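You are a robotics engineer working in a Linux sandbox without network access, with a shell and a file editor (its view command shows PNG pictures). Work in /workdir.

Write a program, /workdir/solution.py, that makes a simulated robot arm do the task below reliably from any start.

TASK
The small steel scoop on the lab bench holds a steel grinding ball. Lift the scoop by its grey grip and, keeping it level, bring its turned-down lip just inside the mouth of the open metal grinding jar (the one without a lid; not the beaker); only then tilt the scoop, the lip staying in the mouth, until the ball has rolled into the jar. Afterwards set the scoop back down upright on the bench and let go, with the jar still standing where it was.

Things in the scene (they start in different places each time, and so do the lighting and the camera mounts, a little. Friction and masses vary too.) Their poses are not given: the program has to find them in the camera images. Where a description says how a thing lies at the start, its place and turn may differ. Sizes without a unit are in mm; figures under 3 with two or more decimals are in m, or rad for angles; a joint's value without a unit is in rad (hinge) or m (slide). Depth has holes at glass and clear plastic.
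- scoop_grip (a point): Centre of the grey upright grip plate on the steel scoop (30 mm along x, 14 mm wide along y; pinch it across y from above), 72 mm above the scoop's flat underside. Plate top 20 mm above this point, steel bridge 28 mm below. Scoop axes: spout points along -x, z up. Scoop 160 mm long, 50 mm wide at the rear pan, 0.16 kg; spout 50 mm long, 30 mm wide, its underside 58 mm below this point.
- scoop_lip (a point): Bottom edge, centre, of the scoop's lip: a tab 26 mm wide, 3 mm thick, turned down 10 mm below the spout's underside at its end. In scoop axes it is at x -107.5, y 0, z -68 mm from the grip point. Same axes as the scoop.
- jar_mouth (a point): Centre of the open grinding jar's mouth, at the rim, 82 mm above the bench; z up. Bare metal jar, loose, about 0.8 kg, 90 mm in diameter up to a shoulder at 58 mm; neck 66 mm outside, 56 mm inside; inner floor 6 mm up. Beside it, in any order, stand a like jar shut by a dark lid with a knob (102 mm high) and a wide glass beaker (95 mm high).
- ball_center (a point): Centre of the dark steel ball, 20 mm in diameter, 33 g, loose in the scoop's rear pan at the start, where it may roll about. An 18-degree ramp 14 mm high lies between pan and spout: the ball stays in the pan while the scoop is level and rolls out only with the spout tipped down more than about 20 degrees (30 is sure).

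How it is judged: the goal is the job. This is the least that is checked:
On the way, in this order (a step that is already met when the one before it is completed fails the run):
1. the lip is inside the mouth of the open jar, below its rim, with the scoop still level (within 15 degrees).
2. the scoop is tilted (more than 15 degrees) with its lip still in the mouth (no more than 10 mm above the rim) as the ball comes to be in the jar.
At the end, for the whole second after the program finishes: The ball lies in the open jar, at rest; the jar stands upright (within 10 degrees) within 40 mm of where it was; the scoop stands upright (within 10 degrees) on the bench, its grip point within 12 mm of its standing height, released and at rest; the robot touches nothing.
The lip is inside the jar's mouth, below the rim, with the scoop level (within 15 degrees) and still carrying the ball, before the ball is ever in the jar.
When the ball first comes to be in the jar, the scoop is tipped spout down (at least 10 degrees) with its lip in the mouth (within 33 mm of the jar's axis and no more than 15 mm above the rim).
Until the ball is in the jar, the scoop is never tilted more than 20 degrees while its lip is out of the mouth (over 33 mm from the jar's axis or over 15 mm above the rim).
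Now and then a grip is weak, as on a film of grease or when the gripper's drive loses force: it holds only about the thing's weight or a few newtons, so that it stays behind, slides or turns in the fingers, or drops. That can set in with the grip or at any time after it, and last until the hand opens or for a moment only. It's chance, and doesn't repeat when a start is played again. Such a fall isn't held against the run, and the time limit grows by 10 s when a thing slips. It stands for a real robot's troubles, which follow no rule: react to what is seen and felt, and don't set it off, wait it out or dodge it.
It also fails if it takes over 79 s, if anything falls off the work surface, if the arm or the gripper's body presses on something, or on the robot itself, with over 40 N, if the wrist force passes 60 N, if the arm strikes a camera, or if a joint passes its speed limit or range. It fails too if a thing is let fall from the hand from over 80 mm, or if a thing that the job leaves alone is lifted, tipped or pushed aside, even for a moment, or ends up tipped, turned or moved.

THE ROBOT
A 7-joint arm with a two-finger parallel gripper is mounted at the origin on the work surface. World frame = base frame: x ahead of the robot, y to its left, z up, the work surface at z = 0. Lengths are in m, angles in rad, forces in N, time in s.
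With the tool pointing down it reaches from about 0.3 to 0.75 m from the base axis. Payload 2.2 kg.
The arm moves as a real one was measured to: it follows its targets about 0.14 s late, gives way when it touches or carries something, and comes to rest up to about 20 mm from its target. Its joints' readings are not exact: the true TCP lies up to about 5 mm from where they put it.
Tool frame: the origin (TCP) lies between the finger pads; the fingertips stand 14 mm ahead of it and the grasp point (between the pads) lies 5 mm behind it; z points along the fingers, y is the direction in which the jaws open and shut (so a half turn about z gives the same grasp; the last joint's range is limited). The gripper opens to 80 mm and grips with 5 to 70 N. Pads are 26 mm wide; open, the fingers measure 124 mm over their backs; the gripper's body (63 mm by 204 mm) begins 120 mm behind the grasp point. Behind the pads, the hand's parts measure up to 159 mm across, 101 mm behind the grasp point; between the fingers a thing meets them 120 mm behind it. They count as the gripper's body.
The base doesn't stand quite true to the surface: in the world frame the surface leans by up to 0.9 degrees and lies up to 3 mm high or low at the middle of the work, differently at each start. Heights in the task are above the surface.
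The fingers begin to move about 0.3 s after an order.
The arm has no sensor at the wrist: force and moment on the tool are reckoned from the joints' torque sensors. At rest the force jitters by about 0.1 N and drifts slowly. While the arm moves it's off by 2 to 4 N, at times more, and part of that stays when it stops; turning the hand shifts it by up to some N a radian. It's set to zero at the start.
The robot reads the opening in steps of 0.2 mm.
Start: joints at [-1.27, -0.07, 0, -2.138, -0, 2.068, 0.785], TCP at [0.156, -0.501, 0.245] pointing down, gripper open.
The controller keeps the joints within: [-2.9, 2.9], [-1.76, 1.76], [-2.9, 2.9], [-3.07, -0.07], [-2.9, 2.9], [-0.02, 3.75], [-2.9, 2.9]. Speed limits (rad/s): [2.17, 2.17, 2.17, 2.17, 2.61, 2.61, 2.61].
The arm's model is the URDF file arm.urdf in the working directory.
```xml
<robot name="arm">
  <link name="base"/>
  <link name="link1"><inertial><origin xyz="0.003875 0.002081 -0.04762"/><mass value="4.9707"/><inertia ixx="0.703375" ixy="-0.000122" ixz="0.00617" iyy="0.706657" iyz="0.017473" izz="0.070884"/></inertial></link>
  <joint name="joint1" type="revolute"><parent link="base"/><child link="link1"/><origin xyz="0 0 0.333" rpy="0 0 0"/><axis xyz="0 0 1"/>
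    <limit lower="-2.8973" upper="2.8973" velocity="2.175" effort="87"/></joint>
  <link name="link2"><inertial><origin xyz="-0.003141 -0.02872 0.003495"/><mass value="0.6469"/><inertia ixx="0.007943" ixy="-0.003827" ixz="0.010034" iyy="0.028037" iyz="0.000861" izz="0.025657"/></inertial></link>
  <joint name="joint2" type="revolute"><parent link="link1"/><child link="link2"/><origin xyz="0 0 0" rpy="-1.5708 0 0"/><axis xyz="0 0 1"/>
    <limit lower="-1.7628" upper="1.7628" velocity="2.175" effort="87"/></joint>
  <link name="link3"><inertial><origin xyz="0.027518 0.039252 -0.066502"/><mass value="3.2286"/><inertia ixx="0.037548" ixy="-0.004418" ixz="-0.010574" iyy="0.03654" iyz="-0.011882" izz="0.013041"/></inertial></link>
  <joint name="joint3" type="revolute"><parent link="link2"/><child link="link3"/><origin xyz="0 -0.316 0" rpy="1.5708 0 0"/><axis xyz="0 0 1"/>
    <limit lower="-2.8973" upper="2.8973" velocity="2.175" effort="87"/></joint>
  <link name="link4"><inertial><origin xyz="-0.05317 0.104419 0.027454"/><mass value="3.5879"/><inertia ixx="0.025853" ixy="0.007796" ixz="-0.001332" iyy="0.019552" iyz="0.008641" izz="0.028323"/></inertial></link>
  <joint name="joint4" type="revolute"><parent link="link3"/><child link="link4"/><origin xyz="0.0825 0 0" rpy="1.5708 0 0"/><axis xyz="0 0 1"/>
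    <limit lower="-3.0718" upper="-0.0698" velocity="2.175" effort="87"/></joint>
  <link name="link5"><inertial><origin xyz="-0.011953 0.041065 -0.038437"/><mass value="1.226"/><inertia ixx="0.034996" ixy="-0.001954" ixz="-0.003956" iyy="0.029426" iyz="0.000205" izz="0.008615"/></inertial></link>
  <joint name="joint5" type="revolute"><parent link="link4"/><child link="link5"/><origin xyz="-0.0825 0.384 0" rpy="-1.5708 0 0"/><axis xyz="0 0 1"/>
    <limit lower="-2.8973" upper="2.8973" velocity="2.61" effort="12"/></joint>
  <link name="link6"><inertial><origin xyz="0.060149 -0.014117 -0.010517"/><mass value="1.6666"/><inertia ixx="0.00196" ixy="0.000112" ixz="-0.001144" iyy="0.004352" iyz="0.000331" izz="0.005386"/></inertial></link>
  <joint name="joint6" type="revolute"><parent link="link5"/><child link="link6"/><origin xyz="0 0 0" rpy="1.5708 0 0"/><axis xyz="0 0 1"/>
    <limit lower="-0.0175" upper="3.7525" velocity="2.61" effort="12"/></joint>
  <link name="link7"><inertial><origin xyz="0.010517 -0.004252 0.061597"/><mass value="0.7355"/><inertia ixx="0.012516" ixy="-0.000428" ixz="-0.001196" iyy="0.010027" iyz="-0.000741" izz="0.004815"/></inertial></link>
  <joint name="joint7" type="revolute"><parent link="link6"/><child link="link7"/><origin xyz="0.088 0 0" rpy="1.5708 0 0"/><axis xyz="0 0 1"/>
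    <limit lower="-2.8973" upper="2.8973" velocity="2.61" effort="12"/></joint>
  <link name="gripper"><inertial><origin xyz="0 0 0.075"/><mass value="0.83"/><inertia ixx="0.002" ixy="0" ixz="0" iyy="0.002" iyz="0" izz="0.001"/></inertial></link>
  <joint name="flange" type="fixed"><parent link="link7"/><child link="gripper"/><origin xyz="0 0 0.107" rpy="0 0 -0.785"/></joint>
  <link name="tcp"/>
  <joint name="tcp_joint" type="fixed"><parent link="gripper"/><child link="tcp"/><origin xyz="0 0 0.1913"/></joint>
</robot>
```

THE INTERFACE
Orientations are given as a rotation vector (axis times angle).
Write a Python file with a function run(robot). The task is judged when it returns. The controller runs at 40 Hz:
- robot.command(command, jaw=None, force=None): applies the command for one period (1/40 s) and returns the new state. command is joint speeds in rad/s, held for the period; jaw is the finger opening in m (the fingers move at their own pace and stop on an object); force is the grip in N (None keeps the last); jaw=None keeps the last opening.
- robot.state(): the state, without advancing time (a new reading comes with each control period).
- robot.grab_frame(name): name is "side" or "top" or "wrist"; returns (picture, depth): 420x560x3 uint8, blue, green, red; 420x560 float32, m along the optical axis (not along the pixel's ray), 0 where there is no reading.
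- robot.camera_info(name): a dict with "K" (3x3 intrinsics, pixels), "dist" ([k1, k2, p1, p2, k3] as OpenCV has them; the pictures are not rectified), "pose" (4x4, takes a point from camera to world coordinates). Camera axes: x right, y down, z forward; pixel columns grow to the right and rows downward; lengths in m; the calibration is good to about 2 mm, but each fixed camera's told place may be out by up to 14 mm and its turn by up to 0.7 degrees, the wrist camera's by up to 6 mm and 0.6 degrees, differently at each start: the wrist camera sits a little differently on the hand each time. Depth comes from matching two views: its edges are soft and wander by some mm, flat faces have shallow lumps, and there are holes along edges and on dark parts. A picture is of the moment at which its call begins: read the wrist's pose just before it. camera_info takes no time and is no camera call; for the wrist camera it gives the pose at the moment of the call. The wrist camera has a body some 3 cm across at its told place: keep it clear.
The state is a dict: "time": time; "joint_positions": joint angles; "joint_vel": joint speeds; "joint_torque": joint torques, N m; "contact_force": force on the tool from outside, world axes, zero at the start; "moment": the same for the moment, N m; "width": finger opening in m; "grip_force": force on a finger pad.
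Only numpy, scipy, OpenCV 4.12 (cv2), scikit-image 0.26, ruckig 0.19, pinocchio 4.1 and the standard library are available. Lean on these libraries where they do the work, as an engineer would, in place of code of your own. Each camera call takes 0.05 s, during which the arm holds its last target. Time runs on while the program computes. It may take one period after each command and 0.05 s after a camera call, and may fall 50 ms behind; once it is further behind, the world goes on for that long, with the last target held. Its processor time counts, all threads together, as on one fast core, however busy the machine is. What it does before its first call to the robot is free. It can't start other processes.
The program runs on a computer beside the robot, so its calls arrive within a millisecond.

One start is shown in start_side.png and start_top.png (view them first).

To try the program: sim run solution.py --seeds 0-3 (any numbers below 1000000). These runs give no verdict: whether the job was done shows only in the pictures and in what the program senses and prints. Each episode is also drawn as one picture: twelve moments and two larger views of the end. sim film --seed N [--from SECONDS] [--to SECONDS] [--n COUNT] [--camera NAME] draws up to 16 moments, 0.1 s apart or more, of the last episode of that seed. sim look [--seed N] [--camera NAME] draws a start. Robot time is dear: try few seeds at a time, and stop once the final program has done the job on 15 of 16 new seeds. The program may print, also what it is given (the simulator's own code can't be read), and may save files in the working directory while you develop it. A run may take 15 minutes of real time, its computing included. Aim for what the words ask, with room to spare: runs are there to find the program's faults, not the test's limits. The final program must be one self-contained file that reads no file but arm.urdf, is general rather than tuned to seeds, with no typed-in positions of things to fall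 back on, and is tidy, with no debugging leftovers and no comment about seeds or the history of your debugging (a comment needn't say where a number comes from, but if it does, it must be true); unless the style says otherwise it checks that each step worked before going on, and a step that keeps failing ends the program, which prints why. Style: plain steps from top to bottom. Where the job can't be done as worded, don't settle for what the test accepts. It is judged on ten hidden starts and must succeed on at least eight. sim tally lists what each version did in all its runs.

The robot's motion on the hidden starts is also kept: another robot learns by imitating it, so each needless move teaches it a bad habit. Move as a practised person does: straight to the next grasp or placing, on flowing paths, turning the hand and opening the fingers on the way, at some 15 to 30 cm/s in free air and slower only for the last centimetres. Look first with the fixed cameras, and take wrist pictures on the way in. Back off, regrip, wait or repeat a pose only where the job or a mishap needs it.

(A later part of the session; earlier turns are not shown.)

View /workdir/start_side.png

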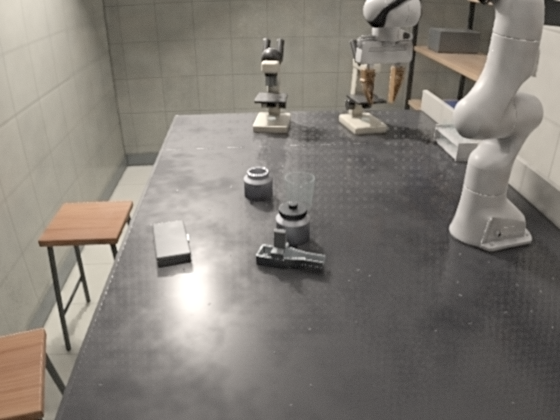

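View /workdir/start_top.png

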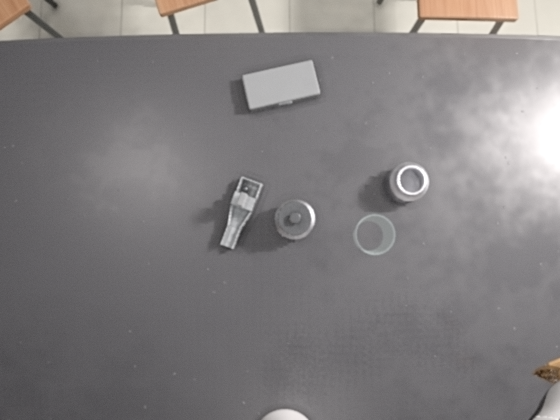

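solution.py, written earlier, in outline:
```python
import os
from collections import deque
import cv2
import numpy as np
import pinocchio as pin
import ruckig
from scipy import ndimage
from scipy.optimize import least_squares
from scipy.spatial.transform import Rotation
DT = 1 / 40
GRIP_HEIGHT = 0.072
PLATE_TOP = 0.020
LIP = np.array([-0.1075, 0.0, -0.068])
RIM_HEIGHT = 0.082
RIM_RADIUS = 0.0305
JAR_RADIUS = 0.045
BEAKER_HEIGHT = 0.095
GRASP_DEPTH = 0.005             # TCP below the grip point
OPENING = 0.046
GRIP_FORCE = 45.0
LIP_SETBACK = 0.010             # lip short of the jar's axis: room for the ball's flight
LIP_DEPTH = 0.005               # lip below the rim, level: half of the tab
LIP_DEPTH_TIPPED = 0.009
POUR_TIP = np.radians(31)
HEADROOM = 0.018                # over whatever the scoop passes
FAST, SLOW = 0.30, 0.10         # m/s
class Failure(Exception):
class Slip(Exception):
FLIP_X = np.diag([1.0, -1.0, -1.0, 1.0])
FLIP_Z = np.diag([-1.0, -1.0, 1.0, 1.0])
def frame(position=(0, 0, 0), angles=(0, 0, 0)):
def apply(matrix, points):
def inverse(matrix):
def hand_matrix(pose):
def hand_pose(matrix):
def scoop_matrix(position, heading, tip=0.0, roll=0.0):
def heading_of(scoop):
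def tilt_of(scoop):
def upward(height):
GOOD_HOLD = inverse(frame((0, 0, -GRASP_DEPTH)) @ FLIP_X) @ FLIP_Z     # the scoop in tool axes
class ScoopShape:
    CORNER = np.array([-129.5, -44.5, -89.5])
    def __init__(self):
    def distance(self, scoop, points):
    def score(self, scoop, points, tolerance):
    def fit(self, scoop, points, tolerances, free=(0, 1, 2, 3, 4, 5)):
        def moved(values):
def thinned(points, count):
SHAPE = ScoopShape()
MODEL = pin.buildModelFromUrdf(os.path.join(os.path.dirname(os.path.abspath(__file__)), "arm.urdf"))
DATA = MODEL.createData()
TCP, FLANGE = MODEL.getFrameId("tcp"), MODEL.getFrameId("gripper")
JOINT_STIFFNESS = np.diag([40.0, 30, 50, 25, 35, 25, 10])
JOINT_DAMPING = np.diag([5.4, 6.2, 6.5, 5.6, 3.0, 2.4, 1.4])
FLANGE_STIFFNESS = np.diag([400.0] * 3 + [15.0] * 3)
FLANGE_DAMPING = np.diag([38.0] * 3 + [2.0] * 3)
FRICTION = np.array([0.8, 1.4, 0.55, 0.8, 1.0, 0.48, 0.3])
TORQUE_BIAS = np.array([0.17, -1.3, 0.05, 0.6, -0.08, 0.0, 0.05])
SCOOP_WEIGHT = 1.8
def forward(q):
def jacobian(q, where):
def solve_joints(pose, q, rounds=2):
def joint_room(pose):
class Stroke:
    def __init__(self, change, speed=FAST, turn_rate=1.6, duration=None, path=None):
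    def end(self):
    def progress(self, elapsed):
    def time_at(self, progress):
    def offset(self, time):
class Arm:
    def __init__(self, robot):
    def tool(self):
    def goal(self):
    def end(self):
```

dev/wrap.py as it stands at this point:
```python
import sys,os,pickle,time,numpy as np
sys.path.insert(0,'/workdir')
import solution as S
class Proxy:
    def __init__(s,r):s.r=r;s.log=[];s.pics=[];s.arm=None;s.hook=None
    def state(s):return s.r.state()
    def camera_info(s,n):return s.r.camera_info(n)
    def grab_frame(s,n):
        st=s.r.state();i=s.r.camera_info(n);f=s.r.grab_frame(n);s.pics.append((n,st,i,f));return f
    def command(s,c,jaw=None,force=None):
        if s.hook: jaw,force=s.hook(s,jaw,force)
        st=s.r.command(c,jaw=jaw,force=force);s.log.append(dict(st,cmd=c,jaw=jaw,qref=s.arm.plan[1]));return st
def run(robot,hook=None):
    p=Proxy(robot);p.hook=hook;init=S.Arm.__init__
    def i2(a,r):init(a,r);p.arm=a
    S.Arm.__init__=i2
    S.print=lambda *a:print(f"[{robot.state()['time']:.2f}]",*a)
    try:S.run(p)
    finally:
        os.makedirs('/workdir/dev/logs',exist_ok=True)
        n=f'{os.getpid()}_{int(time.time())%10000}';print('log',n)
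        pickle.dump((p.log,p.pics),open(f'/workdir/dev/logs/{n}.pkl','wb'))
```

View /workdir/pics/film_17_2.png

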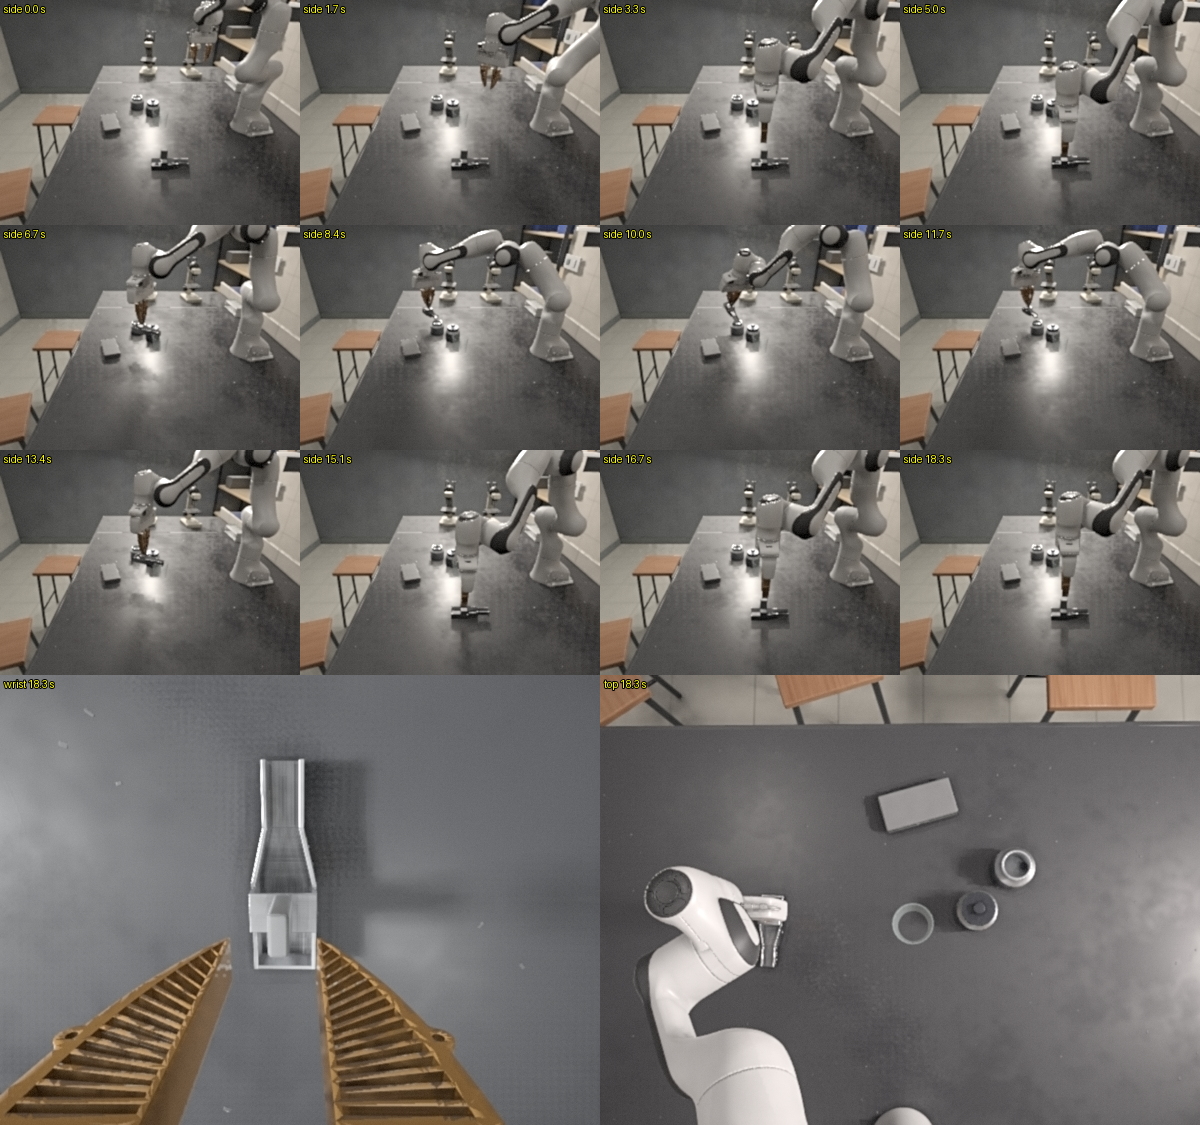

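```bash
cd /workdir; sim run dev/wrap.py --seeds 3-10 | grep -v -e drawn -e printed -e miss -e gap
cat > dev/hold.py <<'E'
import sys,pickle,numpy as np,cv2;sys.path.insert(0,'/workdir')
import solution as S
np.set_printoptions(precision=1,suppress=True,linewidth=220)
class R:
    def __init__(s,p):s.p=p
    def state(s):return s.p[1]
    def camera_info(s,n):return s.p[2]
    def grab_frame(s,n):return s.p[3]
def load(n):
    log,pics=pickle.load(open(f'dev/logs/{n}.pkl','rb'))
    r=R(pics[0]);a=S.Arm(r);return log,pics,r,S.WristCamera(r,a)
if __name__=='__main__':
  log,pics,r,c=load(sys.argv[1]);hold=S.GOOD_HOLD;ims=[]
  for p in pics[3:]:
    if p[0]!='wrist':continue
    r.p=p;v=c.look();s=v.scoop(v.tool@hold,.012);ims.append(cv2.putText(cv2.resize(p[3][0],(400,300)),f"{p[1]['time']:.2f}",(5,20),0,.7,(0,255,255),2))
    if s is None:print(p[1]['time'],None);continue
    hold=S.inverse(v.tool)@s;d=S.inverse(S.GOOD_HOLD)@hold
    print(f"{p[1]['time']:.2f}",d[:3,3]*1e3,np.degrees(S.pin.log3(d[:3,:3])),p[1]['width'],round(p[1]['grip_force'],1))
  ims=ims[-16:];ims+=[ims[0]*0]*(-len(ims)%4);cv2.imwrite('dev/a.png',np.vstack([np.hstack(ims[i:i+4]) for i in range(0,len(ims),4)]))
  last=None
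  for l in log:
    k=(round(l['width']*1e3,1),round(l['grip_force']/3)*3)
    if k!=last and k[0]<15:print(f"{l['time']:.2f}:{k[0]},{l['grip_force']:.0f}",end='  ')
    last=k
E
python3 dev/hold.py 6442_7031
```

```text
seed 3: ran (14.82 s)
  peaks (forces smoothed over 0.04 s; joint_speed as a share of its limit): {'wrist_N': 7.08, 'joint_speed': 0.45}
    [8.38] pour False False [ 0.0081 -0.0024 -0.0079] 30.7 [ 0.512496   -0.05711574  0.08029801]
    [8.53] pour True False [ 0.0089 -0.003  -0.0073] 30.6 [ 0.51235413 -0.05703785  0.08029897]
    log 9922_7107
seed 4: ran (17.72 s)
  peaks (forces smoothed over 0.04 s; joint_speed as a share of its limit): {'wrist_N': 6.33, 'joint_speed': 0.59}
    [9.95] pour True False [ 0.0037 -0.008  -0.0088] 31.0 [ 0.60682963 -0.25843274  0.0864028 ]
    log 9925_7108
seed 5: ran (17.8 s)
  peaks (forces smoothed over 0.04 s; joint_speed as a share of its limit): {'wrist_N': 3.67, 'joint_speed': 0.64}
    [10.12] pour True False [ 0.006  -0.0032 -0.0088] 30.7 [ 0.52360744 -0.37476412  0.07856038]
    log 9924_7111
seed 6: ran (7.87 s)
  peaks (forces smoothed over 0.04 s; joint_speed as a share of its limit): {'wrist_N': 2.32, 'joint_speed': 0.45}
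    [4.72] Stopped: the grip gave way
    log 9927_7099
seed 7: ran (17.27 s)
  peaks (forces smoothed over 0.04 s; joint_speed as a share of its limit): {'wrist_N': 6.05, 'joint_speed': 0.4}
    [9.85] pour True False [-0.0016 -0.0089 -0.0092] 31.1 [ 0.41928324 -0.08004636  0.08249272]
    log 11406_7131
seed 8: ran (15.22 s)
  peaks (forces smoothed over 0.04 s; joint_speed as a share of its limit): {'wrist_N': 6.0, 'joint_speed': 0.45}
    [8.70] pour True False [ 0.0086  0.0006 -0.0086] 31.2 [ 0.46763038 -0.04305974  0.08357762]
    log 11711_7140
seed 9: ran (17.62 s)
  peaks (forces smoothed over 0.04 s; joint_speed as a share of its limit): {'wrist_N': 5.59, 'joint_speed': 0.49}
    [9.97] pour True False [ 0.0069 -0.0028 -0.0088] 31.0 [ 0.54625095 -0.25013548  0.08356445]
    log 11800_7143
seed 10: ran (18.2 s)
  peaks (forces smoothed over 0.04 s; joint_speed as a share of its limit): {'wrist_N': 4.99, 'joint_speed': 0.41}
    [10.28] pour True False [-0.0016 -0.0094 -0.0086] 31.1 [ 0.4424374  -0.23801747  0.08438823]
    log 11891_7142
8 run
4.25 [ 0.7 -1.1  1.1] [ 0.1  0.1 -0.2] 0.011928 45.0
4.70 [ 1.1 -1.7 -1.1] [-0.1  1.2 -1. ] 0.011928 45.0
5.00 [ 1.1 -0.3 -1.1] [-0.6  1.2 -1. ] 0.011928 45.0
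5.30 [ 0.4  0.5 -1.3] [-0.5  1.3 -0.5] 0.011928 45.0
5.60 [ 1.1  0.7 -1.1] [-0.4  1.2 -0.3] 0.011928 45.0
5.90 [ 1.2  1.  -1.1] [-0.   1.3  0.1] 0.011928 45.0
6.20 [ 1.   0.4 -1. ] [-0.4  1.2 -0.5] 0.011928 45.0
4.17:12.9,24  4.20:12.1,45  4.25:11.9,45  4.38:12.6,29  4.40:12.9,22  4.42:13.1,20  4.53:11.9,45
```

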